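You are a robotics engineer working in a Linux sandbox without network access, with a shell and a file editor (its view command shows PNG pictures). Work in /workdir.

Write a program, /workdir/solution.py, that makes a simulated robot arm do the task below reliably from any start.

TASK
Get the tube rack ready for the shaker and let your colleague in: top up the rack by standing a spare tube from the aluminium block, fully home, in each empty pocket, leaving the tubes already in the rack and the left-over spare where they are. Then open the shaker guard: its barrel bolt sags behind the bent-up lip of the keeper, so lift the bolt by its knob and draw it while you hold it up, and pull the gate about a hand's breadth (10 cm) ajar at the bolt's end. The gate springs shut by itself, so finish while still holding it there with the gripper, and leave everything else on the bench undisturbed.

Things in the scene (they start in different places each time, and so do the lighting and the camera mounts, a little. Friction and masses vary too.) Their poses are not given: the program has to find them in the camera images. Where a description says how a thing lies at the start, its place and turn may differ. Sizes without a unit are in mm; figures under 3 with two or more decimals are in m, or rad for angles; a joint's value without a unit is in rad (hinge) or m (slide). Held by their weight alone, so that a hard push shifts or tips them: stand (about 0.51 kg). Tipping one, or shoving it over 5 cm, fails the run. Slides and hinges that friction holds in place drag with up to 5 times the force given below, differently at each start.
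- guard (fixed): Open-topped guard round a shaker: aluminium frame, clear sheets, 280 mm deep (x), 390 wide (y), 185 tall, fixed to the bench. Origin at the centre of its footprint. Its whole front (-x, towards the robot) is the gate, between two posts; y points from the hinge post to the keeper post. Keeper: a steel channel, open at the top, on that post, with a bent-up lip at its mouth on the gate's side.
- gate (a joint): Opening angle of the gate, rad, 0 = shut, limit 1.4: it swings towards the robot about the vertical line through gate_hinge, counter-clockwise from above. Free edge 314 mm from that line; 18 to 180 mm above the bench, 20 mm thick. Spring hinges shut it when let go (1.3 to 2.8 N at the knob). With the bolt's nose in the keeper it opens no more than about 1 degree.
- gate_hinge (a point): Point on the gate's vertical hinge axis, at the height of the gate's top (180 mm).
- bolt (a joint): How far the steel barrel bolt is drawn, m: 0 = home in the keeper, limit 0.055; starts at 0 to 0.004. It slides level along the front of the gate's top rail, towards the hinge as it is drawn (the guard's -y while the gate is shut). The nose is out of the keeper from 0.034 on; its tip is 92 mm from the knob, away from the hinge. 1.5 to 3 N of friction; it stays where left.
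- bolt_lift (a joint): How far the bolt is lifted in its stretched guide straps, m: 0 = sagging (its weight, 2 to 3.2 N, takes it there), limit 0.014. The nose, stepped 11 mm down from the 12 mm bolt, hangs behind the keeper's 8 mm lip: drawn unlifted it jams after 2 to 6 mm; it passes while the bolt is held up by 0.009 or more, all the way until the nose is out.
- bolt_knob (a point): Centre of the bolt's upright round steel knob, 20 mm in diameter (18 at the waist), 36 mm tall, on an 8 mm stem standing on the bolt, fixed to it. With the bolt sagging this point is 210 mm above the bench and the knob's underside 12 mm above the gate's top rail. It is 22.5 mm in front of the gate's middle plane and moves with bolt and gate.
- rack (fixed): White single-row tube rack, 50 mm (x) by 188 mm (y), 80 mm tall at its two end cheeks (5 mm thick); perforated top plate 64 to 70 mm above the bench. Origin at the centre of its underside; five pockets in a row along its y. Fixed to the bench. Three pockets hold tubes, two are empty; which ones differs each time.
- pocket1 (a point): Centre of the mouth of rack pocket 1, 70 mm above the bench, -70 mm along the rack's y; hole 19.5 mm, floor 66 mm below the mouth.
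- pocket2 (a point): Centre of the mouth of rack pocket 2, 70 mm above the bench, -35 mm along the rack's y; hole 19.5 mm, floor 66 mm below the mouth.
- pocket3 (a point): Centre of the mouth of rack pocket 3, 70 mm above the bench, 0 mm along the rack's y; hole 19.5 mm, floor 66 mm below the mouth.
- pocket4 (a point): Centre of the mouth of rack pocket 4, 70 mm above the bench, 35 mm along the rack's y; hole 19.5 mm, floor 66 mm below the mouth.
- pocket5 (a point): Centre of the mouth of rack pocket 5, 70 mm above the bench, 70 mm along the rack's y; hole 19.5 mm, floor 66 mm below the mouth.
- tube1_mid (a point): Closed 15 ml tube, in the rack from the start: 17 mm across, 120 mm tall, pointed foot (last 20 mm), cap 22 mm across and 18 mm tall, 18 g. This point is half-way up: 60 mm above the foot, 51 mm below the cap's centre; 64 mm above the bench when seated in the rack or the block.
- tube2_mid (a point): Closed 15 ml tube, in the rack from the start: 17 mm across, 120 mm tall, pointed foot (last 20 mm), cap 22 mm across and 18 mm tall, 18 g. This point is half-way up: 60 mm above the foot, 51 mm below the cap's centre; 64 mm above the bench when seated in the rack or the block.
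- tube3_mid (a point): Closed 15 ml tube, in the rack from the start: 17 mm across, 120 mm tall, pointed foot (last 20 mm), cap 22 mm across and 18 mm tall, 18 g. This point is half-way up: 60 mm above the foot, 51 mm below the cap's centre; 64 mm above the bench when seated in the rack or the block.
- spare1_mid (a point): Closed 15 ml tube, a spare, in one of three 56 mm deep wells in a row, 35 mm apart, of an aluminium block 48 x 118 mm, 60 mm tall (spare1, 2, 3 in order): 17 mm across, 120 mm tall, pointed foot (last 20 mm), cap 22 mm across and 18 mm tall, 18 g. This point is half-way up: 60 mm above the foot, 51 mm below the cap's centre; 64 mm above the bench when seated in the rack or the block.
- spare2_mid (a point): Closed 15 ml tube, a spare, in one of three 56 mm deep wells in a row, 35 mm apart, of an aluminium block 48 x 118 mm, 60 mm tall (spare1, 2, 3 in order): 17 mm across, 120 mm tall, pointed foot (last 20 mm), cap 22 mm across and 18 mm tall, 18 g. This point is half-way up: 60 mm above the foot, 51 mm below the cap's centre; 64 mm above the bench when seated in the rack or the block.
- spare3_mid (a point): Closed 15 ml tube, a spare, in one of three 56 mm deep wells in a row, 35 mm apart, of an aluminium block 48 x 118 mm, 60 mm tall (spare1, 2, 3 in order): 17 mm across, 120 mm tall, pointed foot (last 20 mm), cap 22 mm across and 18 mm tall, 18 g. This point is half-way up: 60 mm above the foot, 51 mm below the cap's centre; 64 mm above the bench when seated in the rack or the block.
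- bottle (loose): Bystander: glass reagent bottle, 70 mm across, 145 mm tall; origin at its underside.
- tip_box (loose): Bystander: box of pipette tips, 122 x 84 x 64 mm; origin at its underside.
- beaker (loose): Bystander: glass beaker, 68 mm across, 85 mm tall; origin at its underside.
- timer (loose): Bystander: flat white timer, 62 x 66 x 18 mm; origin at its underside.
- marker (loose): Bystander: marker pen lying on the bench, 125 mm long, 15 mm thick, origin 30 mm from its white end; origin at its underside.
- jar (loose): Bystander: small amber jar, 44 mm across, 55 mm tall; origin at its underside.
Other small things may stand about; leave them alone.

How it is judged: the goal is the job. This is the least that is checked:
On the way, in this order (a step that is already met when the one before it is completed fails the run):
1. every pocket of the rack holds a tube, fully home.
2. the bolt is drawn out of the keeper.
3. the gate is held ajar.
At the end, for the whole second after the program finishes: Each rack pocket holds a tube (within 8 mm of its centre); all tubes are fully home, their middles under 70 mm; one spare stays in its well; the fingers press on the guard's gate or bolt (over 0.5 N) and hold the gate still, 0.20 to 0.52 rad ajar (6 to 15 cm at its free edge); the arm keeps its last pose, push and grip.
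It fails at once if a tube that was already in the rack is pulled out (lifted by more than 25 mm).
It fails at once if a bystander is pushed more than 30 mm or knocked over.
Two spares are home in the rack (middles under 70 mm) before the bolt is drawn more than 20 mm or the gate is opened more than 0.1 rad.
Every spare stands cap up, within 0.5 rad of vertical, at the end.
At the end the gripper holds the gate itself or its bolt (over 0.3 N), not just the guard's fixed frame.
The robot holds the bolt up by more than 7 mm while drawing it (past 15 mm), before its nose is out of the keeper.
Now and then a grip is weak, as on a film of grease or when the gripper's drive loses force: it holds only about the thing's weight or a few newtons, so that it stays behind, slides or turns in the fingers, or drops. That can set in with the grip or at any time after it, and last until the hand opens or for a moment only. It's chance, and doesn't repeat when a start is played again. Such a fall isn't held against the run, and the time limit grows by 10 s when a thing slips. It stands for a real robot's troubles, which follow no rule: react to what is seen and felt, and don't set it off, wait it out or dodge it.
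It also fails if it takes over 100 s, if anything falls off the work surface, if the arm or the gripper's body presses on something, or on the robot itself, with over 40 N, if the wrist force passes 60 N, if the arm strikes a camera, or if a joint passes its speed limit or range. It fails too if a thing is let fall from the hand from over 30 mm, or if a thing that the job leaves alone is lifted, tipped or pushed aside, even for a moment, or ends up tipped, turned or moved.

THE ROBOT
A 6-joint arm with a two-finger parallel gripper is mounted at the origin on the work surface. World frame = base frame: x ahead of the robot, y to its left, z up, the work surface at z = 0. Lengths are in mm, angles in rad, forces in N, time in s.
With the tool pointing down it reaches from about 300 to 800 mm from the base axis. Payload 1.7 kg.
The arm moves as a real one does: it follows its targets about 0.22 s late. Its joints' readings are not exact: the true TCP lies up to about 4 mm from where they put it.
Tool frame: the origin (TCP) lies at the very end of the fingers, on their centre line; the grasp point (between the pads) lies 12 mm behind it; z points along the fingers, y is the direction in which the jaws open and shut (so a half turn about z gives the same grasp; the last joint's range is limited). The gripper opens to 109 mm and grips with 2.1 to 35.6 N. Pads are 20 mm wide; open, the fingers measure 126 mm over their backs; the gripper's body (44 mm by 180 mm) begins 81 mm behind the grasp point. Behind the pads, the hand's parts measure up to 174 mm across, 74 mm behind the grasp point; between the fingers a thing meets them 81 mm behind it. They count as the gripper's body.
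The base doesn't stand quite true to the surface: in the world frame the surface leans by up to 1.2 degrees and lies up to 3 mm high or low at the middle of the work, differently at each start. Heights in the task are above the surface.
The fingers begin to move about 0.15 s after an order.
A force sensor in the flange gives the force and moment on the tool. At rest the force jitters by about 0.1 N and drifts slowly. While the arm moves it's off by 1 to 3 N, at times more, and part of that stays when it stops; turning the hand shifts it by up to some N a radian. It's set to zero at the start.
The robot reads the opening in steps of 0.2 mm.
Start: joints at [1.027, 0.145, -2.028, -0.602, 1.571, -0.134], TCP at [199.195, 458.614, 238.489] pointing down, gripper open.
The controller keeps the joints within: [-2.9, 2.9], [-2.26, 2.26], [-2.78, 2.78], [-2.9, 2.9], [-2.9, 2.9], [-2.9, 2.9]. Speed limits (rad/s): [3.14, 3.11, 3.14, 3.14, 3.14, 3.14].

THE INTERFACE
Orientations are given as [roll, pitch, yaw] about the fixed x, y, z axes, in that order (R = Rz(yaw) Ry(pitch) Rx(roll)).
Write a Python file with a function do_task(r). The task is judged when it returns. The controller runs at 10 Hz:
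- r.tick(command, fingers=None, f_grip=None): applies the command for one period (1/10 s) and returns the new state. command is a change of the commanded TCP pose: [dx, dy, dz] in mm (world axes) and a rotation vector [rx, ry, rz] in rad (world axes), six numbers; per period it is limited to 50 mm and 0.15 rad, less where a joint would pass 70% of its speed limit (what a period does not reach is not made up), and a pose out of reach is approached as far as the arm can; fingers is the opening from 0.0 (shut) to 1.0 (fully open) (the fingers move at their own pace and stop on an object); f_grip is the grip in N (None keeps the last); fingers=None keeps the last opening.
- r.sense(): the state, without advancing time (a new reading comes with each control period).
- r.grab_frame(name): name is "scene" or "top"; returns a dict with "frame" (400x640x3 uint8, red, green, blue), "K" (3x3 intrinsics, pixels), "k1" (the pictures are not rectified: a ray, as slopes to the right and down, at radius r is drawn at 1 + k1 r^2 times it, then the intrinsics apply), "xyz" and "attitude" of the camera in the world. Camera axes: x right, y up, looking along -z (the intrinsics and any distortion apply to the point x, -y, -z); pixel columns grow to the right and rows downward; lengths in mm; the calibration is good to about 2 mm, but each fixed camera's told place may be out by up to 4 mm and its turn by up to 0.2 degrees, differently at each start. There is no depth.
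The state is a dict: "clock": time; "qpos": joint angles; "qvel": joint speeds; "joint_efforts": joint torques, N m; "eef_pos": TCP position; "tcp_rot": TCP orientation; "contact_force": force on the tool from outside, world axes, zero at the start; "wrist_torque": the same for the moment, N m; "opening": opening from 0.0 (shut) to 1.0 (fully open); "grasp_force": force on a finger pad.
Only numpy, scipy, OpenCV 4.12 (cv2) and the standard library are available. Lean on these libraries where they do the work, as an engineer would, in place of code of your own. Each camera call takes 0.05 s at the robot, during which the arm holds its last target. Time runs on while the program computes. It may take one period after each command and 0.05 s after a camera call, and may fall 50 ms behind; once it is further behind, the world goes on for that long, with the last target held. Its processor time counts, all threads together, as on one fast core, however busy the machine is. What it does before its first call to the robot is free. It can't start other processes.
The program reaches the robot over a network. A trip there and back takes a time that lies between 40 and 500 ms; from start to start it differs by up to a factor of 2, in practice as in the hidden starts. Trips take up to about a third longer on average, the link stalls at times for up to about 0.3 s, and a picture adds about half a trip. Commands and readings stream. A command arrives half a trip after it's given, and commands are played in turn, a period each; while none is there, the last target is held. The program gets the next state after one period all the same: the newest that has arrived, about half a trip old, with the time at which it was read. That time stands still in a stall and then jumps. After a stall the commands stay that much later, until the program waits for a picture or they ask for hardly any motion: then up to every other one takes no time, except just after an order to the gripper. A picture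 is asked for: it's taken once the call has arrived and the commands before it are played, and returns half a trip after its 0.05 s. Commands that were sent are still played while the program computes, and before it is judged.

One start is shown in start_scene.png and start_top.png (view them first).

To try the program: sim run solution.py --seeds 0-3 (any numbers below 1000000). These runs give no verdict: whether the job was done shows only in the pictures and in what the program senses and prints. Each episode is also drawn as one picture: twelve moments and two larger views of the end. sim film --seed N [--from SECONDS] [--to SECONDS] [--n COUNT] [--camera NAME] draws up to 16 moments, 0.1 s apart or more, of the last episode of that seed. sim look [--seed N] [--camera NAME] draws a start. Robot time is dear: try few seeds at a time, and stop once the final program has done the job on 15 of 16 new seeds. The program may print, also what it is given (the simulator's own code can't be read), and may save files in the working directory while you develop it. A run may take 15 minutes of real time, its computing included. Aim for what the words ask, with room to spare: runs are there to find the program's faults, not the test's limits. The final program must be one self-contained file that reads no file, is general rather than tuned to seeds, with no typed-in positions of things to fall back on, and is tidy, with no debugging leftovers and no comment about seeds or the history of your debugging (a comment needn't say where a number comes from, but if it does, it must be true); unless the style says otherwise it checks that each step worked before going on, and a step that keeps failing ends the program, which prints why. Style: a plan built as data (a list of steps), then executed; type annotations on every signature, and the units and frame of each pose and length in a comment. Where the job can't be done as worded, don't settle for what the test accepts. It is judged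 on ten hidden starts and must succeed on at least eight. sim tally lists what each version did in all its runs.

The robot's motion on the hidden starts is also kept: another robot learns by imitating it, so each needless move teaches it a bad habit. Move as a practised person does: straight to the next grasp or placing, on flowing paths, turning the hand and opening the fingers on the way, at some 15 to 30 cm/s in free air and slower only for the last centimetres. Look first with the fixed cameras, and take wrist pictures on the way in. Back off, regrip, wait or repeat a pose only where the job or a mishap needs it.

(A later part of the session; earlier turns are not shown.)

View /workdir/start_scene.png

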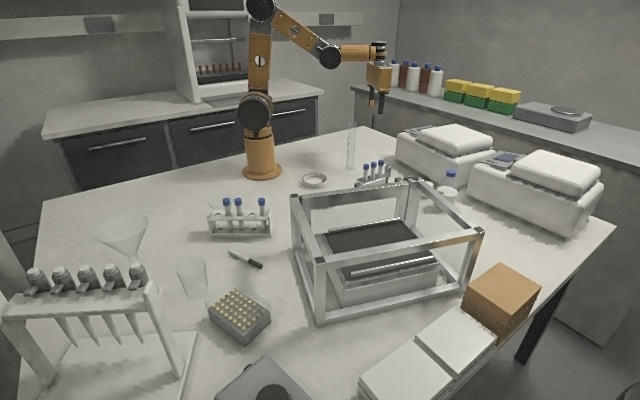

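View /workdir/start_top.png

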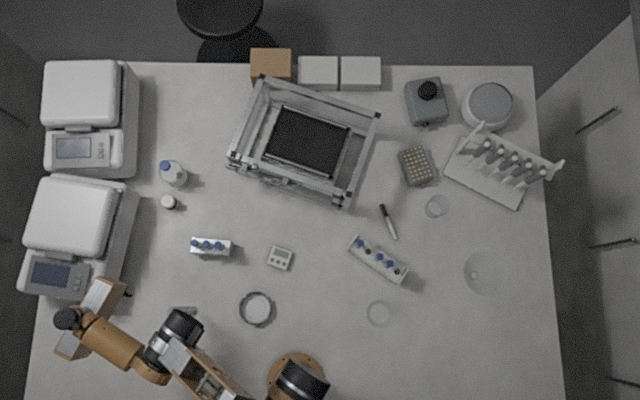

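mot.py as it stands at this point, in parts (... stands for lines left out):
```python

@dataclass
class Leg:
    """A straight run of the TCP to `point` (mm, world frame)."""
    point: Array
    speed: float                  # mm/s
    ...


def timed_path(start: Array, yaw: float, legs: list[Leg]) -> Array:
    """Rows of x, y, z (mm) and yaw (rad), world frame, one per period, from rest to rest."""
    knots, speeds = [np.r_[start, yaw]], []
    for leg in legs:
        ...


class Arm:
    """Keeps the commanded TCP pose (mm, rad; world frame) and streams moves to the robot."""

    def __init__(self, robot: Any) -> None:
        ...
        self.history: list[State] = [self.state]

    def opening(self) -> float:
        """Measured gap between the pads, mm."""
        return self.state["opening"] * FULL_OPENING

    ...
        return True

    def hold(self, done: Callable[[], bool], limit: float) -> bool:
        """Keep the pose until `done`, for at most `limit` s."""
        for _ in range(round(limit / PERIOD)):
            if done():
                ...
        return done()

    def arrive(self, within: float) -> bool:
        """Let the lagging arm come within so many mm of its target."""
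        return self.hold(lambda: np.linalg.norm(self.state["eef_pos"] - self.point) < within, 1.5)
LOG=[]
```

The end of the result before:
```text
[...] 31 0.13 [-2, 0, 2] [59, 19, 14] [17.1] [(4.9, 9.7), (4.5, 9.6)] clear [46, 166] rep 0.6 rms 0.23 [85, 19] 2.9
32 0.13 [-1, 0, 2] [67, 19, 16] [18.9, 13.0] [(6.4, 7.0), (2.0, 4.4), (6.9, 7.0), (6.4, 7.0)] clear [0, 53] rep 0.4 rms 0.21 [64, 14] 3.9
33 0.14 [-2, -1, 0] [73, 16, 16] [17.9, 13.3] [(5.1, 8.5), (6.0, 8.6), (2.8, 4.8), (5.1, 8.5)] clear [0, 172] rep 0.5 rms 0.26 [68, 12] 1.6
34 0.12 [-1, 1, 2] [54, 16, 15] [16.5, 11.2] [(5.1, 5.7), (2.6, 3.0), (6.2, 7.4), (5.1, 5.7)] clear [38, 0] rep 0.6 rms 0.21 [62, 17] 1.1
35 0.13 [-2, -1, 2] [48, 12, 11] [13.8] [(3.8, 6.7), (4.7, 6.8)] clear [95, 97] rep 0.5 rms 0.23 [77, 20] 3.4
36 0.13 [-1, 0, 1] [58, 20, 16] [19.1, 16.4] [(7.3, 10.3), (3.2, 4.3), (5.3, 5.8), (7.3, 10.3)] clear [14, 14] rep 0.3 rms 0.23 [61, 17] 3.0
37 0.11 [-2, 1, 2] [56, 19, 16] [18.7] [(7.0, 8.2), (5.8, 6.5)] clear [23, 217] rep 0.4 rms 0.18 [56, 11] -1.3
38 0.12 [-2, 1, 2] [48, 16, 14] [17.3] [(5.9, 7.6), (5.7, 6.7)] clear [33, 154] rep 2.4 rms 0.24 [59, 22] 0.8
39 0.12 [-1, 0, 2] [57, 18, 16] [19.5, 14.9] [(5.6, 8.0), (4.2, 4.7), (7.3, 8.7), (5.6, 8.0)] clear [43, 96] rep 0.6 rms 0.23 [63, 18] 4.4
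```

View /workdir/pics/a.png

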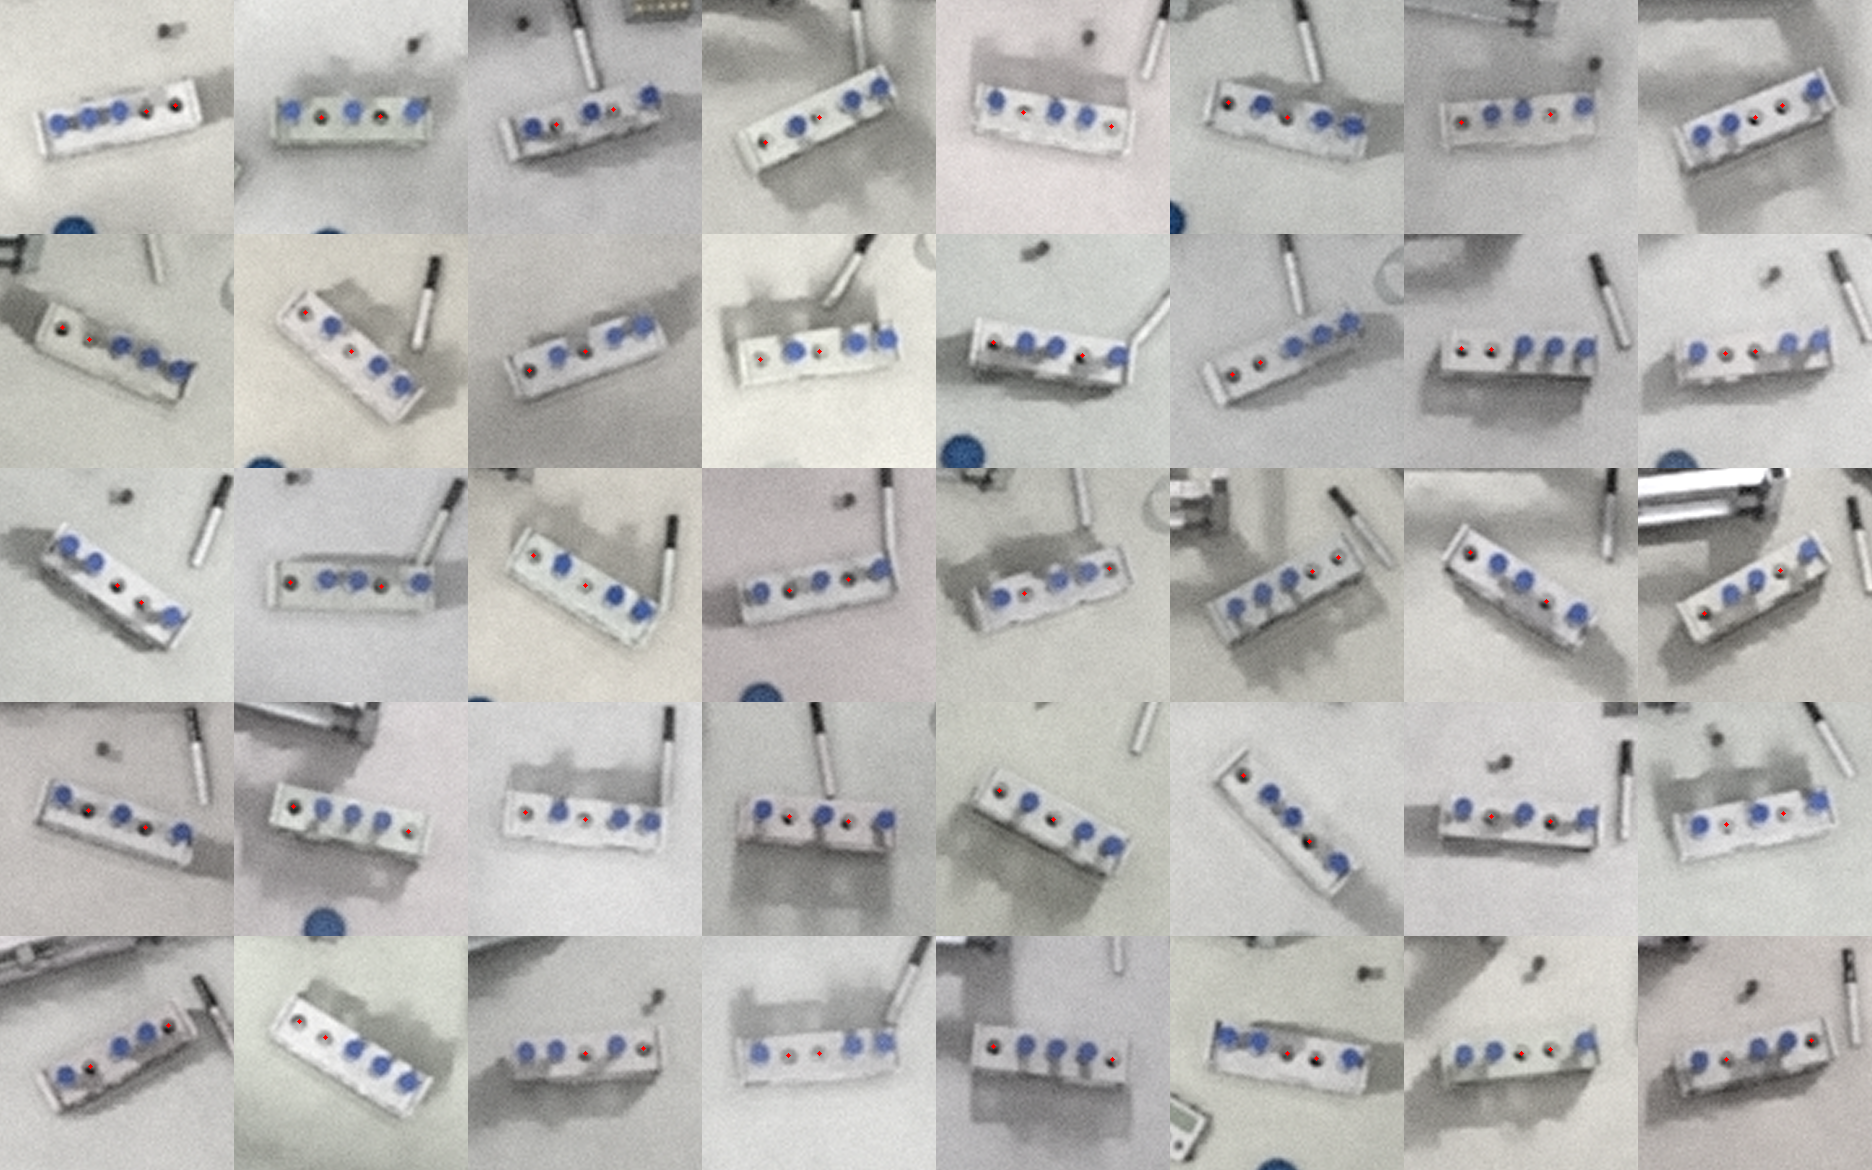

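```bash
cd /workdir; cat > solution.py <<'E'
"""Top up the tube rack from the block of spares, then unbolt the guard and hold its gate ajar.

Lengths are in mm, angles in rad, forces in N and times in s. The world frame is the
robot's base frame. A thing's own frame has its origin on the bench, z along the bench's
normal and, for the rack and the block, y along the row.

The two fixed cameras are tied to the arm by sighting the hand itself: once at the start
and again whenever the arm rests for its fingers.
"""
from __future__ import annotations

import itertools
from dataclasses import dataclass
from typing import Any, Callable

import cv2
import numpy as np
from scipy import ndimage, optimize
from scipy.spatial.transform import Rotation

Array = np.ndarray
State = dict[str, Any]
Shot = dict[str, Any]

# Tubes, rack and block: mm, each in the thing's own frame.
PITCH = 35.0                      # between pockets, and between wells
POCKETS = (-2, -1, 0, 1, 2)       # in pitches from the middle
WELLS = (-1, 0, 1)
TUBE_WIDTH = 17.0
TUBE_TOP = 124.0                  # of a seated tube
FOOT_Z = 4.0                      # of a seated tube
CAP_Z = 115.0                     # centre of a seated tube's cap
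CAP_RADIUS = 11.0
CAP_HEIGHT = 18.0
MOUTH_Z = 70.0                    # of a pocket
HOLE_RADIUS = 9.75
RACK_HALF_WIDTH = 25.0

# Guard: mm, guard frame.
GUARD_HALF = np.array([140.0, 195.0])
GUARD_TOP = 185.0
POSTS = np.array([[130.0, 185.0, GUARD_TOP], [130.0, -185.0, GUARD_TOP],        # at the back
                  [-130.0, -183.0, GUARD_TOP], [-130.0, 175.0, GUARD_TOP]])     # hinge, keeper
POST_CAP_HALF = 8.5               # dark square on top of each post
PLATFORM = np.array([0.0, 0.0, 90.0])       # centre of the shaker's black platform
PLATFORM_HALF = np.array([78.0, 112.0])
KNOB = np.array([-153.0, 95.0, 210.0])      # centre, bolt as it starts
KNOB_WIDTH = 20.0
KNOB_TOP = 228.0
HINGE = np.array([-144.0, -163.0, 0.0])
GUARD_BOXES = np.array([[[-140, -195, 0], [140, 195, GUARD_TOP]],       # frame (two corners)
                        [[-152, -172, 0], [-140, -135, 180]],           # hinges
                        [[-168, -45, 0], [-140, 195, 197]],             # bolt, straps, keeper
                        [[-163, 83, 0], [-143, 107, KNOB_TOP]]])        # knob

# Hand: mm, tool frame, heights counted back from the TCP.
FULL_OPENING = 109.0
PAD_HALF_WIDTH = 10.0
BODY_HALF = np.array([22.0, 90.0])
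BODY_BOTTOM = 93.0
ORANGE_HALF = np.array([21.0, 88.0])        # the body's orange sides, as the cameras see them
ORANGE_SPAN = (99.5, 182.5)
DISC_HEIGHT = 265.0               # dark disc on top of the wrist
DISC_RADIUS = 22.5

# Motion.
PERIOD = 0.1                      # s
TRAVEL_SPEED = 290.0              # mm/s
ACCELERATION = 800.0              # mm/s^2
TURN_RATE = 1.2                   # rad/s
LAST_JOINT_RANGE = 2.75           # rad, short of the controller's limit
MAX_SKEW = 0.25                   # rad that the jaws may stand off square to a row

# Handling.
TUBE_GRIP = 6.0                   # N
KNOB_GRIP = 20.0                  # N
KNOB_HOLD_Z = 199.0               # mm, TCP height in the guard frame
BOLT_LIFT = 11.7                  # mm, between the 9 needed and the stop at 14
BOLT_DRAW = 46.0                  # mm, between the 34 needed and the stop at 55
GATE_ANGLE = 0.32                 # rad: 100 mm at the free edge

UP = np.array([0.0, 0.0, 1.0])
SQUARE = np.array([[1, 1], [1, -1], [-1, -1], [-1, 1]])
BODIES = ("guard", "rack", "block")
CAMERAS = ("top", "scene")


class StepFailed(Exception):
    """A step did not work; the message says why."""


# ---------------------------------------------------------------- geometry

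def turn(yaw: float) -> Array:
    """Rotation matrix for `yaw` rad about z."""
    c, s = np.cos(yaw), np.sin(yaw)
    return np.array([[c, -s, 0.0], [s, c, 0.0], [0.0, 0.0, 1.0]])


def unit(v: Array) -> Array:
    return v / np.linalg.norm(v, axis=-1, keepdims=True)


def circle(radius: float) -> Array:
    """Points of a level circle about the origin, in the unit of `radius`."""
    a = np.linspace(0, 2 * np.pi, 24, endpoint=False)
    return radius * np.c_[np.cos(a), np.sin(a), 0 * a]


def rectangle(centre: Array, half: Array | float, yaw: float) -> Array:
    """Corners of a level rectangle (mm, rad; in the frame of `centre`)."""
    return centre + np.c_[half * SQUARE, np.zeros(4)] @ turn(yaw).T


def slot(index: float, z: float) -> Array:
    """Point at height z over pocket or well `index`; mm, rack or block frame."""
    return np.array([0.0, PITCH * index, z])


def placed(pose: Array, points: Array) -> Array:
    """Points of a thing (mm, own frame) in the world frame; pose is x, y (mm), yaw (rad)."""
    return points @ turn(pose[2]).T + np.r_[pose[:2], 0.0]


# ---------------------------------------------------------------- cameras and outlines

@dataclass
class Camera:
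    """Pinhole camera with radial distortion; points are in mm, world frame."""
    intrinsics: Array
    k1: float
    centre: Array
    axes: Array                   # columns: image right, image down, forward

    @staticmethod
    def told(shot: Shot) -> Camera:
        axes = Rotation.from_euler("xyz", shot["attitude"]).as_matrix() * [1, -1, -1]
        return Camera(np.array(shot["K"]), shot["k1"], np.array(shot["xyz"], float), axes)

    def moved(self, error: Array) -> Camera:
        """This camera shifted by error[:3] (mm) and turned by error[3:] (rad), world axes."""
        return Camera(self.intrinsics, self.k1, self.centre + error[:3],
                      cv2.Rodrigues(error[3:])[0] @ self.axes)

    def project(self, points: Array) -> Array:
        q = (points - self.centre) @ self.axes
        x = q[..., :2] / q[..., 2:]
        x = x * (1 + self.k1 * (x * x).sum(-1, keepdims=True))
        return x * self.intrinsics.diagonal()[:2] + self.intrinsics[:2, 2]

    def on_level(self, pixels: Array, z: float) -> Array:
        """Where the pixels' rays meet the level plane at height z."""
        x = cv2.undistortPoints(np.array(pixels, float).reshape(-1, 1, 2), self.intrinsics,
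                                np.array([self.k1, 0.0, 0.0, 0.0]))[:, 0]
        rays = np.c_[x, np.ones(len(x))] @ self.axes.T
        return self.centre + rays * (z - self.centre[2]) / rays[:, 2:]


class Picture:
    """A frame split into the channels in which the landmarks stand out."""

    def __init__(self, shot: Shot) -> None:
        frame = shot["frame"].astype(np.float32)
        red, green, blue = cv2.split(frame)
        self.dark = -100 * np.log(cv2.cvtColor(frame, cv2.COLOR_RGB2GRAY) + 30)
        teal = np.maximum(green - red - 0.4 * (blue - green), 0)
        self.blue = blue - green - teal
        self.orange = red - blue


@dataclass
class Outline:
    """Pixels on a landmark's edge, with their outward normals in the image."""
    pixels: Array
    normals: Array

    @staticmethod
    def of(camera: Camera, points: Array, tangents: Array, inside: Array) -> Outline:
        """From edge points, their directions and a point within (mm, world frame)."""
        pixels = camera.project(points)
        normals = unit(camera.project(points + tangents) - pixels) @ [[0, -1], [1, 0]]
        outward = np.sign(((pixels - camera.project(inside)) * normals).sum(-1, keepdims=True))
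        return Outline(pixels, normals * outward)

    def part(self, chosen: Array) -> Outline:
        return Outline(self.pixels[chosen], self.normals[chosen])

    def contrast(self, channel: Array, shifts: Array) -> Array:
        """Mean fall of `channel` across the outline, for each shift (pixels)."""
        at = self.pixels + shifts[:, None]
        inner, outer = (cv2.remap(channel, (at + side * self.normals).astype(np.float32), None,
                                  cv2.INTER_CUBIC, borderMode=cv2.BORDER_REPLICATE)
                        for side in (-1, 1))
        return (inner - outer).mean(-1)

    def match(self, channel: Array, reach: float, about: Array | float = 0.0) -> tuple[Array, float]:
        """The best-fitting shift (pixels, within `reach` of `about`) and its contrast."""
        best = about
        for grid in (shift_grid(reach, 0.5), shift_grid(0.4, 0.1)):
            scores = self.contrast(channel, best + grid)
            best = best + grid[scores.argmax()]
        return best, float(scores.max())


def shift_grid(reach: float, step: float) -> Array:
    line = np.arange(-reach, reach + step / 2, step)
    return np.stack(np.meshgrid(line, line), -1).reshape(-1, 2)


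def ring_outline(camera: Camera, centre: Array, radius: float) -> Outline:
    """A level circle (mm, world frame)."""
    return Outline.of(camera, centre + circle(radius), np.cross(UP, circle(1.0)), centre)


def sides_outline(camera: Camera, sides: list[tuple[Array, Array]], inside: Array) -> Outline:
    """Straight sides, given as pairs of ends (mm, world frame)."""
    runs = [np.linspace(a, b, round(np.linalg.norm(b - a) / 4) + 2)[1:-1] for a, b in sides]
    tangents = [np.tile(unit(b - a), (len(run), 1)) for (a, b), run in zip(sides, runs)]
    return Outline.of(camera, np.vstack(runs), np.vstack(tangents), inside)


def rectangle_outline(camera: Camera, centre: Array, half: Array | float, yaw: float) -> Outline:
    """A level rectangle (mm, rad; world frame)."""
    corners = rectangle(centre, half, yaw)
    return sides_outline(camera, [(corners[i - 1], corners[i]) for i in range(4)], centre)


def cap_outline(camera: Camera, centre: Array) -> Outline:
    """Silhouette of an upright tube's cap centred at `centre` (mm, world frame)."""
    rims = np.vstack([circle(CAP_RADIUS) + side * UP * CAP_HEIGHT / 2 for side in (-1, 1)])
    middle, normals = camera.project(centre), circle(1.0)[:, :2]
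    extent = ((camera.project(centre + rims) - middle) @ normals.T).max(0)
    return Outline(middle + normals * extent[:, None], normals)


def disc_outline(camera: Camera, centre: Array) -> Outline:
    """The part of the wrist disc's rim that is seen against the background (mm, world frame)."""
    spokes = circle(1.0)[:, :2]
    to_base, to_camera = unit(-centre[:2]), unit((camera.centre - centre)[:2])
    return ring_outline(camera, centre, DISC_RADIUS).part(
        (spokes @ to_base < 0.6) & (spokes @ to_camera < 0.2))


def hand_outline(camera: Camera, tcp: Array, axes: Array) -> Outline:
    """Border of the hand's orange sides that face the camera (mm, world frame)."""
    low, high = (tcp + np.c_[ORANGE_HALF * SQUARE, np.full(4, -h)] @ axes.T for h in ORANGE_SPAN)
    facing = [(low[i - 1] + low[i] - 2 * low.mean(0)) @ (camera.centre - low[i]) > 0
              for i in range(4)]
    sides = [(rim[i - 1], rim[i]) for i in range(4) if facing[i] for rim in (low, high)]
    sides += [(low[i], high[i]) for i in range(4) if facing[i] != facing[(i + 1) % 4]]
    return sides_outline(camera, sides, (low + high).mean(0) / 2)


# ---------------------------------------------------------------- finding things from above

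def spot_map(channel: Array) -> Array:
    """Response of `channel` to spots a few pixels across."""
    return cv2.GaussianBlur(channel, (0, 0), 1.5) - cv2.GaussianBlur(channel, (0, 0), 3.75)


def strongest(spots: Array, count: int) -> Array:
    """Pixels of the strongest peaks of a spot map, best first."""
    rows, cols = np.nonzero(spots == cv2.dilate(spots, np.ones((7, 7))))
    return np.c_[cols, rows][np.argsort(-spots[rows, cols])[:count]]


def find_caps(camera: Camera, picture: Picture) -> Array:
    """Centres of the bluest cap-sized spots, best first (mm, world frame, at cap height)."""
    guesses = camera.on_level(strongest(spot_map(picture.blue), 16), CAP_Z)
    shifts = [cap_outline(camera, guess).match(picture.blue, 1.0)[0] for guess in guesses]
    return camera.on_level(camera.project(guesses) + shifts, CAP_Z)


def find_rows(caps: Array) -> list[tuple[Array, Array]]:
    """Sets of three caps in line at the pitch, best first.

    Each is the first cap's pose (mm, mm, rad; world frame; y along the row)
    and the three caps' whole numbers of pitches from it.
    """
    near = np.linalg.norm(caps[:, None] - caps, axis=-1) < 4.3 * PITCH
    rows, used = [], set()
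    for trio in sorted(itertools.combinations(range(len(caps)), 3), key=max):
        if used & set(trio) or not near[np.ix_(trio, trio)].all():
            continue
        xy = caps[list(trio), :2]
        along = np.linalg.svd(xy - xy.mean(0))[2][0]
        along = along * np.sign(along[1])
        xy = xy[np.argsort(xy @ along)]
        steps = np.round((xy - xy[0]) @ along / PITCH).astype(int)
        origins = xy - np.outer(steps * PITCH, along)
        if np.abs(origins - origins.mean(0)).max() < 3.0 and np.diff(steps).min() >= 1:
            used |= set(trio)
            rows.append((np.r_[origins.mean(0), np.arctan2(-along[0], along[1])], steps))
    return rows


def along_row(pose: Array, pitches: float) -> Array:
    """`pose` (mm, mm, rad; world frame) moved along its own y."""
    return np.r_[placed(pose, slot(pitches, 0.0))[:2], pose[2]]


def pocket_evidence(camera: Camera, picture: Picture, pose: Array) -> float:
    """How plainly an empty pocket shows at `pose` (mm, mm, rad; world frame).

    It is a round spot, darker than the plate on every side, between the plate's two edges.
    """
    mouth = placed(pose, slot(0, MOUTH_Z))
    ring = ring_outline(camera, mouth, HOLE_RADIUS)
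    quarters = [ring.part(chosen).contrast(picture.dark, shift_grid(1.0, 0.5))
                for chosen in np.split(np.arange(len(ring.pixels)), 4)]
    corners = rectangle(mouth, np.array([RACK_HALF_WIDTH, PITCH / 2]), pose[2])
    edges = [sides_outline(camera, [(a, b)], mouth).contrast(picture.dark, shift_grid(1.0, 1.0))
             for a, b in (corners[:2], corners[2:])]
    return float(np.sqrt(np.maximum(quarters, 0)).mean(0).max()
                 + 0.4 * np.sqrt(np.abs(edges).max(1)).sum())


def find_rack_and_block(camera: Camera, picture: Picture) -> tuple[Array, list[int], Array]:
    """The rack's pose, its filled pockets and the block's pose (mm, mm, rad; world frame)."""
    options = []
    rows = find_rows(find_caps(camera, picture))[:2]
    for (pose, steps), (block, block_steps) in itertools.permutations(rows, 2):
        if block_steps[-1] != len(WELLS) - 1:
            continue
        for first in POCKETS[:len(POCKETS) - steps[-1]]:
            rack, filled = along_row(pose, -first), (first + steps).tolist()
            evidence = sum(pocket_evidence(camera, picture, along_row(rack, k))
                           for k in POCKETS if k not in filled)
            options.append((evidence, rack, filled, along_row(block, 1)))
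    if not options:
        raise StepFailed("the tubes of the rack and of the block were not both found")
    return max(options, key=lambda option: option[0])[1:]


def find_guard(camera: Camera, picture: Picture) -> Array:
    """The guard's pose (mm, mm, rad; world frame) from its posts and the shaker's platform."""
    spots = spot_map(picture.dark)
    nearby = cv2.dilate(spots, np.ones((5, 5)))
    found = camera.on_level(strongest(spots, 150), GUARD_TOP)
    spans = np.linalg.norm(found[:, None] - found, axis=-1)
    poses = []
    for hinge, keeper in found[np.argwhere(np.abs(spans - np.ptp(POSTS[2:, 1])) < 8)]:
        yaw = np.arctan2(hinge[0] - keeper[0], keeper[1] - hinge[1])
        if turn(yaw)[:, 0] @ unit(hinge + keeper) > 0.5:        # the gate faces the robot
            poses.append(np.r_[((hinge + keeper) / 2 - turn(yaw) @ POSTS[2:].mean(0))[:2], yaw])

    def spot_score(pose: Array) -> float:
        pixels = camera.project(placed(pose, POSTS))
        return np.log(np.clip(ndimage.map_coordinates(nearby, pixels.T[::-1], order=0), 1, 25)).sum()

    def edge_score(pose: Array) -> float:
        shapes = [(post, POST_CAP_HALF) for post in POSTS] + [(PLATFORM, PLATFORM_HALF)]
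        contrasts = [rectangle_outline(camera, placed(pose, centre), half, pose[2])
                     .match(picture.dark, 2.0)[1] for centre, half in shapes]
        return np.exp(np.log(np.maximum(contrasts, 1)).mean())

    best = max(sorted(poses, key=spot_score)[-12:], key=edge_score, default=None)
    if best is None or edge_score(best) < 25:
        raise StepFailed("the guard's posts were not found")
    return best


# ---------------------------------------------------------------- the survey

@dataclass
class Sighting:
    """A point of a body (mm, body frame; world frame for the hand) seen at a pixel."""
    camera: str
    body: str
    point: Array
    pixel: Array
    sigma: float                  # pixels


class Survey:
    """Joint least-squares estimate of the cameras' errors, the bench plane and the things' poses.

    The hand is sighted too, so the result agrees with the arm's own readings.
    Parameters, all in the world frame: 6 per camera (mm, rad), the bench's height (mm)
    and two slopes, then x, y (mm) and yaw (rad) per body.
    """
    PRIOR = np.array(([3.0] * 3 + [0.0025] * 3) * 2 + [3.0, 0.012, 0.012])

    def __init__(self, shots: dict[str, Shot], state: State) -> None:
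        self.told = {name: Camera.told(shot) for name, shot in shots.items()}
        pictures = {name: Picture(shot) for name, shot in shots.items()}
        rack, self.filled, block = find_rack_and_block(self.told["top"], pictures["top"])
        guard = find_guard(self.told["top"], pictures["top"])
        self.params = np.r_[np.zeros(len(self.PRIOR)), guard, rack, block]
        self.pivot = np.mean([guard, rack, block], axis=0)[:2]      # mm, world frame
        self.sightings: list[Sighting] = []
        for name in CAMERAS:
            self.sight_hand(name, pictures[name], state, 7.0)
        for name, reach in (("top", 1.0), ("scene", 6.0)):
            self.sight_things(name, pictures[name], reach)
            self.solve()

    def camera(self, name: str) -> Camera:
        i = 6 * CAMERAS.index(name)
        return self.told[name].moved(self.params[i:i + 6])

    def pose(self, body: str) -> Array:
        i = len(self.PRIOR) + 3 * BODIES.index(body)
        return self.params[i:i + 3]

    def normal(self) -> Array:
        """The bench's normal, world axes."""
        return unit(np.r_[-self.params[13:15], 1.0])

    def world(self, body: str, points: Array) -> Array:
        """Body-frame points in the world frame (mm)."""
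        if body == "hand":
            return points
        foot = placed(self.pose(body), points)
        foot[..., 2] = self.params[12] + (foot[..., :2] - self.pivot) @ self.params[13:15]
        return foot + points[..., 2:] * self.normal()

    def local(self, body: str, points: Array) -> Array:
        """World-frame points in the body's frame (mm)."""
        origin = self.world(body, np.zeros(3))
        return (points - origin) @ np.linalg.inv(self.world(body, np.eye(3)) - origin)

    def behind_guard(self, name: str, point: Array) -> bool:
        """Whether the guard stands between a camera and `point` (mm, world frame)."""
        ray = self.local("guard", np.linspace(point, self.camera(name).centre, 120))
        over = (np.abs(ray[:, :2]) < GUARD_HALF + [25, 5]).all(1)
        return bool((over & (ray[:, 2] < GUARD_TOP + 15)).any())

    def sight(self, name: str, body: str, point: Array, shift: Array, sigma: float) -> None:
        """Record that `point` (mm, body frame) is seen `shift` pixels from where it is expected."""
        pixel = self.camera(name).project(self.world(body, point)) + shift
        self.sightings.append(Sighting(name, body, point, pixel, sigma))

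    def sight_hand(self, name: str, picture: Picture, state: State, reach: float) -> None:
        """Record where a camera sees the resting hand, within `reach` pixels of expected."""
        tcp, axes = state["eef_pos"], Rotation.from_euler("xyz", state["tcp_rot"]).as_matrix()
        if name == "top":
            point, channel, least = tcp - axes[:, 2] * DISC_HEIGHT, picture.dark, 25.0
            outline = disc_outline(self.camera(name), point)
        else:
            point, channel, least = tcp - axes[:, 2] * np.mean(ORANGE_SPAN), picture.orange, 7.0
            outline = hand_outline(self.camera(name), tcp, axes)
        shift, contrast = outline.match(channel, reach)
        if contrast > least:
            self.sight(name, "hand", point, shift, 0.35)

    def sight_things(self, name: str, picture: Picture, reach: float) -> None:
        """Record where a camera sees the guard's posts and the tubes' caps."""
        camera, yaw = self.camera(name), self.pose("guard")[2]
        posts = [rectangle_outline(camera, post, POST_CAP_HALF, yaw)
                 for post in self.world("guard", POSTS)]
        self.sight_group(name, "guard", POSTS, posts, picture.dark, 15.0, reach)
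        for body, slots in (("rack", self.filled), ("block", WELLS)):
            caps = np.array([slot(k, CAP_Z) for k in slots
                             if not self.behind_guard(name, self.world(body, slot(k, CAP_Z)))])
            if len(caps):
                outlines = [cap_outline(camera, cap) for cap in self.world(body, caps)]
                self.sight_group(name, body, caps, outlines, picture.blue, 4.0, reach)

    def sight_group(self, name: str, body: str, points: Array, outlines: list[Outline],
                    channel: Array, least: float, reach: float) -> None:
        """Match a body's marks (mm, body frame) together, then singly if they show apart."""
        whole = Outline(np.vstack([o.pixels for o in outlines]),
                        np.vstack([o.normals for o in outlines]))
        common, contrast = whole.match(channel, reach)
        gaps = np.linalg.norm(np.diff([o.pixels.mean(0) for o in outlines], axis=0), axis=1)
        if (gaps < 9).any():
            if contrast > least:
                self.sight(name, body, points.mean(0), common, 0.4)
            return
        for point, outline in zip(points, outlines):
            shift, contrast = outline.match(channel, 1.5, common)
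            if contrast > least:
                self.sight(name, body, point, shift, 0.3)

    def solve(self) -> None:
        groups = []
        for name, body in itertools.product(CAMERAS, BODIES + ("hand",)):
            seen = [s for s in self.sightings if (s.camera, s.body) == (name, body)]
            if seen:
                groups.append((name, body, np.array([s.point for s in seen]),
                               np.array([s.pixel for s in seen]),
                               np.array([[s.sigma] for s in seen])))

        def residuals(params: Array) -> Array:
            self.params = params
            cameras = {name: self.camera(name) for name in CAMERAS}
            misses = np.vstack([(cameras[name].project(self.world(body, points)) - pixels) / sigma
                                for name, body, points, pixels, sigma in groups])
            softened = misses / (1 + (misses ** 2).sum(1, keepdims=True) / 6) ** 0.35
            return np.r_[params[:len(self.PRIOR)] / self.PRIOR, softened.ravel()]

        scale = np.r_[self.PRIOR, [3.0, 3.0, 0.02] * len(BODIES)]
        self.params = optimize.least_squares(residuals, self.params, x_scale=scale,
                                             ftol=1e-3, max_nfev=12).x

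    def cap_height(self, pictures: dict[str, Picture], body: str, index: int) -> float | None:
        """How far (mm) the cap in a pocket or well stands above home; None if none is seen."""
        rises = np.arange(-4.0, 41.0)
        caps = self.world(body, slot(index, CAP_Z) + np.outer(rises, UP))
        seen = {}
        for name, picture in pictures.items():
            camera, grid = self.camera(name), shift_grid(1.0, 0.5)
            if not self.behind_guard(name, caps[0]):
                climb = camera.project(caps) - camera.project(caps[0])
                shifts = (climb[:, None] + grid * [1, 0.5]).reshape(-1, 2)
                scores = cap_outline(camera, caps[0]).contrast(picture.blue, shifts)
                seen[name] = scores.reshape(len(rises), -1).max(1)
        if max(scores.max() for scores in seen.values()) < 5:
            return None
        side = seen.get("scene", np.zeros(1))       # only the side view tells heights
        home = side[:8].max()
        return float(rises[side.argmax()]) if side.max() > max(1.6 * home, 7.0) else 0.0

    def clearance(self, tcp: Array, yaw: float) -> float:
        """Gap (mm) between the guard and the hand's body at a TCP pose (mm, rad; world frame)."""
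        corners = rectangle(tcp + BODY_BOTTOM * UP, BODY_HALF, yaw)
        rim = self.local("guard", np.linspace(corners, np.roll(corners, 1, 0), 30).reshape(-1, 1, 3))
        outside = np.maximum(np.maximum(GUARD_BOXES[:, 0] - rim, rim - GUARD_BOXES[:, 1]), 0)
        return float(np.linalg.norm(outside, axis=-1).min())


# ---------------------------------------------------------------- moving

@dataclass
class Leg:
    """A straight run of the TCP to `point` (mm, world frame)."""
    point: Array
    speed: float                  # mm/s
    blend: float = 0.0            # mm cut off each side of the corner at `point`
    yaw: float | None = None      # rad about world z, reached by the end of the leg


def timed_path(start: Array, yaw: float, legs: list[Leg]) -> Array:
    """Rows of x, y, z (mm) and yaw (rad), world frame, one per period, from rest to rest."""
    def lengths(rows: Array) -> Array:
        return np.maximum(np.linalg.norm(np.diff(rows, axis=0) * [1, 1, 1, 10], axis=1), 1e-6)

    knots = [np.r_[start, yaw]]
    for leg in legs:
        knots.append(np.r_[leg.point, knots[-1][3] if leg.yaw is None else leg.yaw])
    spans = lengths(knots)
    headings = np.diff(knots, axis=0) / spans[:, None]
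    cuts = np.array([0.0] + [leg.blend for leg in legs[:-1]] + [0.0])
    room = np.minimum(1.0, spans / np.maximum(cuts[:-1] + cuts[1:], 1e-6))
    cuts[1:-1] *= np.minimum(room[:-1], room[1:])

    pieces, limits = [knots[0][None]], []
    for i, leg in enumerate(legs):
        corner, cut = knots[i + 1], cuts[i + 1]
        entry = corner - headings[i] * cut
        pieces.append(np.linspace(pieces[-1][-1], entry, int(spans[i]) + 3)[1:])
        limits += [leg.speed] * len(pieces[-1])
        if cut > 0:
            t = np.linspace(0, 1, int(cut) + 3)[1:, None]
            leave = corner + headings[i + 1] * cut
            pieces.append((1 - t) ** 2 * entry + 2 * t * (1 - t) * corner + t ** 2 * leave)
            limits += [min(max(leg.speed, legs[i + 1].speed), np.sqrt(ACCELERATION * cut))] * len(t)
    path = np.vstack(pieces)
    steps = lengths(path)
    limits = np.minimum(limits, TURN_RATE * steps / np.maximum(np.abs(np.diff(path[:, 3])), 1e-12))

    # Lower the squared speeds until no stretch needs more than the allowed acceleration.
    gain = 2 * ACCELERATION * np.r_[0.0, np.cumsum(steps)]
    squared = np.r_[0.0, limits[:-1], 0.0] ** 2
    squared = np.minimum(np.minimum.accumulate(squared - gain) + gain,
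                         np.minimum.accumulate((squared + gain)[::-1])[::-1] - gain)
    speeds = np.sqrt(np.maximum(squared, 1e-6))
    times = np.r_[0.0, np.cumsum(2 * steps / (speeds[:-1] + speeds[1:]))]
    ticks = np.linspace(0, times[-1], int(np.ceil(times[-1] / PERIOD)) + 1)[1:]
    return np.column_stack([np.interp(ticks, times, column) for column in path.T])


class Arm:
    """Keeps the commanded TCP pose (mm, rad; world frame) and streams moves to the robot."""

    def __init__(self, robot: Any, up: Array) -> None:
        self.robot = robot
        self.states: list[State] = [robot.sense()]
        self.point = np.array(self.state["eef_pos"])
        self.attitude = Rotation.from_euler("xyz", self.state["tcp_rot"])
        self.yaw = float(self.state["tcp_rot"][2])
        self.up = up                  # the tool points against this direction
        self.lean = np.zeros(3)       # rad, rotation vector from world z towards `up`
        self.width = FULL_OPENING     # ordered opening, mm
        self.grip = TUBE_GRIP         # ordered grip, N
        self.joint_offset = self.state["qpos"][5] + self.yaw - np.arctan2(*self.point[1::-1])

    @property
    def state(self) -> State:
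        return self.states[-1]

    def opening(self) -> float:
        """Measured gap between the pads, mm."""
        return self.state["opening"] * FULL_OPENING

    def mean(self, key: str, periods: int) -> Array:
        """A reading averaged over the last periods."""
        return np.mean([state[key] for state in self.states[-periods:]], axis=0)

    def yaw_range(self, point: Array) -> tuple[float, float]:
        """The yaws (rad) that the last joint allows with the TCP at `point` (mm, world frame)."""
        middle = self.joint_offset + np.arctan2(point[1], point[0])
        return middle - LAST_JOINT_RANGE, middle + LAST_JOINT_RANGE

    def tick(self, point: Array, yaw: float) -> None:
        """Command a TCP pose (mm, rad; world frame) for one period."""
        self.lean += 0.25 * (np.cross(UP, self.up) - self.lean)
        attitude = Rotation.from_rotvec(self.lean) * Rotation.from_euler("xyz", [np.pi, 0.0, yaw])
        command = np.r_[point - self.point, (attitude * self.attitude.inv()).as_rotvec()]
        self.states.append(self.robot.tick(command, self.width / FULL_OPENING, self.grip))
        self.point, self.yaw, self.attitude = np.array(point), yaw, attitude

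    def move(self, legs: list[Leg], check: Callable[[], None] | None = None) -> None:
        """Run along the legs; `check` is called each period and may raise to stop the move."""
        for pose in timed_path(self.point, self.yaw, legs):
            self.tick(pose[:3], pose[3])
            if check:
                check()

    def hold(self, done: Callable[[], bool], limit: float) -> bool:
        """Keep the pose until `done`, for at most `limit` s."""
        for _ in range(round(limit / PERIOD)):
            if done():
                return True
            self.tick(self.point, self.yaw)
        return done()

    def arrive(self, within: float, check: Callable[[], None] | None = None) -> bool:
        """Let the lagging arm come within so many mm of its target."""
        def there() -> bool:
            if check:
                check()
            return np.linalg.norm(self.state["eef_pos"] - self.point) < within

        return self.hold(there, 1.5)

    def order_fingers(self, width: float, grip: float) -> None:
        """Start the fingers towards `width` (mm), gripping with `grip` (N)."""
        self.width, self.grip = width, grip
        self.tick(self.point, self.yaw)

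    def await_grip(self) -> float:
        """Let the closing fingers come to rest; returns their gap, mm."""
        def still() -> bool:
            before, now = self.states[-2:]
            steady = abs(now["opening"] - before["opening"]) * FULL_OPENING < 0.5
            return self.opening() < 30 and (now["grasp_force"] > 0.8 * self.grip
                                            or (steady and now["clock"] > before["clock"]))

        self.hold(still, 1.5)
        return self.opening()
E
cat > job.py <<'E'


# ---------------------------------------------------------------- the job

@dataclass(frozen=True)
class Hold:
    """A way to hold a tube; heights are the TCP's in mm, block or rack frame."""
    pick_z: float
    release_z: float
    width: float                  # mm between the pads


UNDER_CAP = Hold(65.5, 74.5, TUBE_WIDTH)        # the cap cannot slide down between the pads
BY_CAP = Hold(103.0, 107.0, 2 * CAP_RADIUS)     # keeps the hand's body above the guard


@dataclass(frozen=True)
class Transfer:
    """One spare's trip; the yaws are the tool's, in rad about world z."""
    well: int
    pocket: int
    hold: Hold
    pick_yaw: float
    place_yaw: float


class Job:
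    """The actions of the job; each raises StepFailed if it finds that it did not work."""

    def __init__(self, robot: Any) -> None:
        self.robot = robot
        self.survey = Survey({name: robot.grab_frame(name) for name in CAMERAS}, robot.sense())
        self.arm = Arm(robot, self.survey.normal())
        self.pictures: dict[str, Picture] = {}
        self.drawn = 0.0              # mm that the bolt has been drawn from its start
        self.knob: Array | None = None      # TCP on the sagging knob, mm, guard frame; None if not held

    def look(self, names: tuple[str, ...] = CAMERAS) -> None:
        """Take pictures of the resting hand and refine the survey with them."""
        self.pictures = {}
        for name in names:
            self.pictures[name] = Picture(self.robot.grab_frame(name))
            self.arm.states.append(self.robot.sense())
            self.survey.sight_hand(name, self.pictures[name], self.arm.state, 3.0)
        self.survey.solve()

    def hop(self, body: str, target: Array, yaw: float, height: float, blend: float) -> list[Leg]:
        """Legs up to `height`, across, and round the corner down towards `target` (mm, body frame)."""
        here = self.survey.local(body, self.arm.point)
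        height = max(height, here[2])
        legs = [Leg(self.survey.world(body, np.r_[target[:2], height]), TRAVEL_SPEED, blend, yaw)]
        if height > here[2] + 1:
            rise = self.arm.point + (height - here[2]) * self.survey.normal()
            legs.insert(0, Leg(rise, TRAVEL_SPEED, min(max(height - TUBE_TOP - 10, 0), 70)))
        return legs

    # Tubes

    def jaw_yaw(self, body: str, point: Array, previous: float) -> tuple[float, float]:
        """Tool yaw (rad) with the jaws across the row at `point` (mm, body frame), and the gap (mm).

        It is skewed a little if the last joint's range or the guard calls for it.
        """
        tcp = self.survey.world(body, point)
        low, high = self.arm.yaw_range(tcp)
        options = []
        for half_turns, skew in itertools.product((-1, 0, 1), np.linspace(-MAX_SKEW, MAX_SKEW, 7)):
            yaw = self.survey.pose(body)[2] + np.pi / 2 + half_turns * np.pi + skew
            if low < yaw < high:
                gap = self.survey.clearance(tcp, yaw)
                cost = 4 * abs(skew) + abs(yaw - previous) + 0.2 * max(15 - gap, 0)
                options.append((cost, yaw, gap))
        return min(options)[1:]

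    def plan_transfers(self) -> list[Transfer]:
        """Pair the two spares nearest to the rack with its empty pockets."""
        def distance(a: str, index: int, b: str) -> float:
            return np.linalg.norm(self.survey.world(a, slot(index, 0.0))[:2] - self.survey.pose(b)[:2])

        wells = sorted(WELLS, key=lambda k: distance("block", k, "rack"))
        pockets = sorted(set(POCKETS) - set(self.survey.filled), key=lambda k: -distance("rack", k, "block"))
        transfers, yaw = [], self.arm.yaw
        for well, pocket in zip(wells, pockets):
            for hold in (UNDER_CAP, BY_CAP):
                pick_yaw, pick_gap = self.jaw_yaw("block", slot(well, hold.pick_z), yaw)
                place_yaw, place_gap = self.jaw_yaw("rack", slot(pocket, hold.release_z), pick_yaw)
                if min(pick_gap, place_gap) > 7:
                    break
            transfers.append(Transfer(well, pocket, hold, pick_yaw, place_yaw))
            yaw = place_yaw
        return transfers

    def pick(self, trip: Transfer) -> None:
        arm, hold = self.arm, trip.hold
        target = slot(trip.well, hold.pick_z)
        arm.width = 42.0
        legs = self.hop("block", target, trip.pick_yaw, 185.0, 50.0)
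        arm.move(legs + [Leg(self.survey.world("block", target + 12 * UP), 170.0),
                         Leg(self.survey.world("block", target), 70.0)])
        arm.arrive(4.0)
        arm.order_fingers(0.0, TUBE_GRIP)
        self.look()
        gap = arm.await_grip()
        if abs(gap - hold.width) > 1.5:
            arm.order_fingers(42.0, TUBE_GRIP)
            arm.hold(lambda: arm.opening() > 32, 1.0)
            raise StepFailed(f"the fingers closed to {gap:.1f} mm on the spare")

    def check_tube(self) -> None:
        if self.arm.opening() < TUBE_WIDTH - 4:
            raise StepFailed("the tube slipped out of the fingers")

    def carry_and_insert(self, trip: Transfer) -> None:
        arm, hold = self.arm, trip.hold
        hang = hold.pick_z - FOOT_Z
        target = slot(trip.pocket, hold.release_z)
        mouth = self.survey.world("rack", slot(trip.pocket, MOUTH_Z + hang))
        legs = self.hop("rack", target, trip.place_yaw, TUBE_TOP + 28 + hang, 55.0)
        legs += [Leg(mouth + 14 * arm.up, 150.0), Leg(mouth - 16 * arm.up, 55.0),
                 Leg(self.survey.world("rack", target), 70.0)]
        aside, rest = np.zeros(3), None
        for pose in timed_path(arm.point, arm.yaw, legs):
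            arm.tick(pose[:3] + aside, pose[3])
            self.check_tube()
            offset = arm.state["eef_pos"] - mouth
            if np.linalg.norm(offset[:2]) > 10 or offset[2] > 4:
                rest = arm.mean("contact_force", 3), arm.mean("wrist_torque", 3)
                continue
            torque = arm.state["wrist_torque"] - rest[1]
            push = np.cross(UP, torque) / 0.22
            size = np.linalg.norm(push)
            if size > 0.5:
                aside += push / size * min(0.2 * size, 0.5)
            if arm.state["contact_force"][2] - rest[0][2] > 6:
                raise StepFailed("the tube met the rack")
        arm.arrive(5.0, self.check_tube)
        print('aside',aside)

    def fill_pocket(self, trip: Transfer) -> None:
        self.pick(trip)
        self.carry_and_insert(trip)
        self.arm.order_fingers(34.0, TUBE_GRIP)
        self.look(("top",))
        self.arm.hold(lambda: self.arm.opening() > 26, 1.0)

    # Bolt and gate

    def grip_knob(self) -> None:
        arm = self.arm
        target = np.array([KNOB[0], KNOB[1] - self.drawn, KNOB_HOLD_Z])
        yaw = self.survey.pose("guard")[2] + np.pi / 2
        arm.width = 44.0
        arm.move(self.hop("guard", target, yaw, KNOB_TOP + 32, 28.0)
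                 + [Leg(self.survey.world("guard", target), 100.0)])
        arm.arrive(3.0)
        arm.order_fingers(0.0, KNOB_GRIP)
        self.look()
        gap = arm.await_grip()
        if abs(gap - KNOB_WIDTH) > 3:
            raise StepFailed(f"the fingers closed to {gap:.1f} mm on the knob")

    def check_rack(self) -> None:
        for pocket in POCKETS:
            print(pocket,self.survey.cap_height(self.pictures, "rack", pocket))

    def draw_bolt(self) -> None:
        arm = self.arm
        start = self.survey.local("guard", arm.point)
        top = self.survey.world("guard", start + BOLT_LIFT * UP)
        end = self.survey.world("guard", start + [0, -BOLT_DRAW, BOLT_LIFT])
        arm.move([Leg(top, 50.0)])
        arm.arrive(2.5)
        arm.move([Leg(end, 50.0)])

    def open_gate(self) -> None:
        arm = self.arm
        start = self.survey.local("guard", arm.point)
        arm.move([Leg(self.survey.world("guard", HINGE + turn(a) @ (start - HINGE) - 5 * UP * a / GATE_ANGLE), 70.0, 0.0, arm.yaw + a)
                  for a in np.linspace(0, GATE_ANGLE, 17)[1:]])
        arm.arrive(1.5)


def do_task(r: Any) -> None:
    import pickle
    job = Job(r)
    try:
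        for trip in job.plan_transfers():
            print(trip)
            p=job.survey.world('rack',slot(trip.pocket,0.)); b=job.survey.world('block',slot(trip.well,0.))
            job.fill_pocket(trip)
            print('rack est moved',job.survey.world('rack',slot(trip.pocket,0.))-p,'at release',job.survey.local('rack',job.arm.state['eef_pos'])-slot(trip.pocket,0.),'block',job.survey.world('block',slot(trip.well,0.))-b)
        job.grip_knob(); job.check_rack(); job.draw_bolt(); job.open_gate()
    except StepFailed as e: print('FAIL',e)
    pickle.dump((job.arm.states,),open('data/r%d.pkl'%int(job.survey.told['top'].centre[0]*1000),'wb'))
E
cp solution.py base.py; cat base.py job.py > try1.py
cat > t5.py <<'E'
from dev import *
import importlib,sys
S=importlib.import_module(sys.argv[1])
S0={'eef_pos':np.array([199.0,458.3,237.7]),'tcp_rot':np.array([-3.1414,0.001,1.16101]),'qpos':np.array([1.027,0.145,-2.028,-0.602,1.571,-0.134])}
class R:
    def __init__(s,seed): s.f=dict(load(seed)[:2])
    def grab_frame(s,n): return s.f[n]
    def sense(s): return S0
if __name__=='__main__':
  for s in sorted(keys()):
    j=S.Job(R(s)); sv=j.survey; o=''
    for t in j.plan_transfers():
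        a=sv.world('block',S.slot(t.well,t.hold.pick_z));b=sv.world('rack',S.slot(t.pocket,t.hold.release_z))
        line=sv.local('guard',np.linspace(a,b,50)); q=np.linalg.norm(np.maximum(np.abs(line[:,:2])-[168,195],0),axis=1).min()
        o+=' | %s sk %.2f %.2f gap %3d %3d line %3d'%('CAP' if t.hold is S.BY_CAP else 'und',t.pick_yaw-sv.pose('block')[2]-np.pi/2,t.place_yaw-sv.pose('rack')[2]-np.pi/2,sv.clearance(a,t.pick_yaw),sv.clearance(b,t.place_yaw),q)
    # gate sweep
    am=[]
    for b,h in (('block',[24,59]),('rack',[25,94])):
        c=S.rectangle(np.zeros(3),np.array(h),0); P=sv.local('guard',sv.world(b,np.linspace(c,np.roll(c,1,0),20).reshape(-1,3)))-S.HINGE
        r=np.hypot(P[:,0],P[:,1]); an=np.arctan2(-P[:,0],P[:,1])[r<325]
        am.append(an.min() if len(an) else 9)
    print(s,o,np.array(am))
E
python3 t5.py try1
```

```text
0  | und sk 0.00 0.00 gap 143 143 line 156 | und sk 0.00 0.00 gap 155 119 line 157 [9.   1.82]
1  | und sk 0.00 0.00 gap  90 136 line 166 | und sk 0.00 0.00 gap  90 108 line 148 [9.   0.95]
2  | und sk 0.00 0.00 gap  13 153 line 106 | und sk 0.00 0.00 gap   8 112 line  98 [9.  1.7]
3  | und sk 0.00 0.00 gap  77  53 line 121 | und sk 0.00 0.00 gap 108  82 line 148 [9.  1.4]
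4  | und sk 0.00 0.00 gap 160 130 line 187 | und sk 0.00 0.00 gap 157 104 line 176 [9.  1.3]
5  | und sk 0.00 0.00 gap  74 122 line 107 | und sk 0.00 0.00 gap  79  52 line  89 [9.   2.08]
6  | und sk 0.00 0.00 gap  80  14 line  82 | und sk 0.00 0.00 gap  91  35 line 108 [9.   0.95]
7  | und sk 0.00 0.00 gap  38  51 line 105 | und sk 0.00 0.00 gap  70  63 line 105 [9.   0.87]
8  | und sk 0.00 0.00 gap  15  69 line  74 | und sk 0.00 0.00 gap  11  34 line  57 [9.   1.84]
9  | und sk 0.00 0.00 gap 111 143 line 197 | und sk 0.00 0.00 gap  96  86 line 146 [9.   1.11]
10  | und sk 0.00 0.00 gap  70  87 line 160 | und sk 0.00 0.00 gap  78 110 line 166 [9.   0.93]
11  | und sk 0.00 0.00 gap 196 189 line 236 | und sk 0.00 0.00 gap 225 185 line 251 [9.   1.73]
12  | und sk 0.00 0.00 gap 120 162 line 187 | und sk 0.00 0.00 gap 123  94 line 165 [0.71 1.7 ]
13  | und sk 0.00 0.00 gap  87  98 line 165 | und sk 0.00 0.00 gap  80 102 line 164 [9.   1.56]
14  | und sk 0.00 0.00 gap  84  76 line 150 | und sk 0.00 0.00 gap  87  61 line 145 [9.   0.96]
15  | und sk 0.00 0.00 gap 144  97 line 163 | und sk 0.00 0.00 gap 154  95 line 164 [9.   1.57]
16  | und sk 0.00 0.00 gap  77 121 line 142 | und sk 0.00 0.00 gap  87  88 line 129 [9.   1.48]
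17  | und sk 0.00 0.00 gap  74 171 line 141 | und sk 0.00 0.00 gap  77 122 line 126 [9.   1.46]
18  | und sk 0.00 0.00 gap  94  99 line 110 | und sk 0.00 0.00 gap 115  29 line  79 [9.   1.81]
19  | und sk 0.00 0.00 gap 155  99 line 161 | und sk 0.00 0.00 gap 166  92 line 163 [9.   1.52]
20  | und sk 0.00 0.00 gap 112  73 line  96 | und sk 0.00 0.00 gap 132  43 line 111 [9.   1.56]
21  | und sk 0.00 0.00 gap 128  68 line  74 | und sk 0.00 0.00 gap 125  37 line  72 [0.75 1.59]
22  | und sk 0.00 0.00 gap 202 101 line 170 | und sk 0.00 0.00 gap 234  52 line 114 [9.   0.84]
23  | CAP sk 0.00 0.00 gap  77  14 line  56 | und sk 0.00 0.00 gap  78  14 line  96 [9.   0.77]
24  | und sk 0.00 0.00 gap 103 105 line 148 | und sk 0.00 0.00 gap 110  55 line 124 [9.   1.43]
25  | und sk 0.00 0.00 gap 107  43 line  88 | und sk 0.00 -0.08 gap 107  10 line  82 [9.   0.91]
26  | und sk 0.00 0.00 gap 116 134 line 115 | und sk 0.00 0.00 gap 151 105 line 124 [9.   1.15]
27  | und sk 0.00 0.00 gap  63 197 line 155 | und sk 0.00 0.00 gap  63 148 line 155 [9.   1.63]
28  | und sk 0.00 0.00 gap 182 219 line 174 | und sk 0.00 0.00 gap 211 149 line 156 [9.   2.37]
29  | und sk 0.00 0.00 gap 194 237 line 243 | und sk 0.00 0.00 gap 216 135 line 173 [9.   1.73]
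30  | und sk 0.00 0.00 gap 127 175 line 122 | und sk 0.00 0.00 gap 129 105 line 104 [0.74 2.29]
31  | und sk 0.00 0.00 gap 162  86 line 137 | und sk 0.00 0.00 gap 188  62 line 133 [9.   1.61]
32  | und sk 0.00 0.00 gap  52  11 line  45 | und sk 0.00 0.00 gap  83  16 line  49 [9.   0.57]
33  | und sk 0.00 0.00 gap 170  41 line  99 | und sk 0.00 0.00 gap 187  16 line  88 [9.   1.43]
34  | CAP sk 0.00 0.00 gap   0  88 line  63 | und sk 0.25 0.00 gap  10  66 line  57 [9.   0.82]
35  | und sk 0.00 0.00 gap  96 105 line 131 | und sk 0.00 0.00 gap 129  95 line 134 [9.   0.92]
36  | und sk 0.00 0.00 gap  11 116 line 102 | und sk 0.00 0.00 gap  10  28 line  97 [9.   1.49]
37  | und sk 0.00 0.00 gap 214  71 line 131 | und sk 0.00 0.00 gap 224  50 line 116 [9.   1.43]
38  | und sk 0.00 0.00 gap 150  56 line 117 | und sk 0.00 0.00 gap 162  51 line 118 [9.   1.45]
39  | und sk 0.00 0.00 gap 100  93 line 128 | und sk 0.00 0.00 gap  92  58 line 129 [9.   1.45]
```

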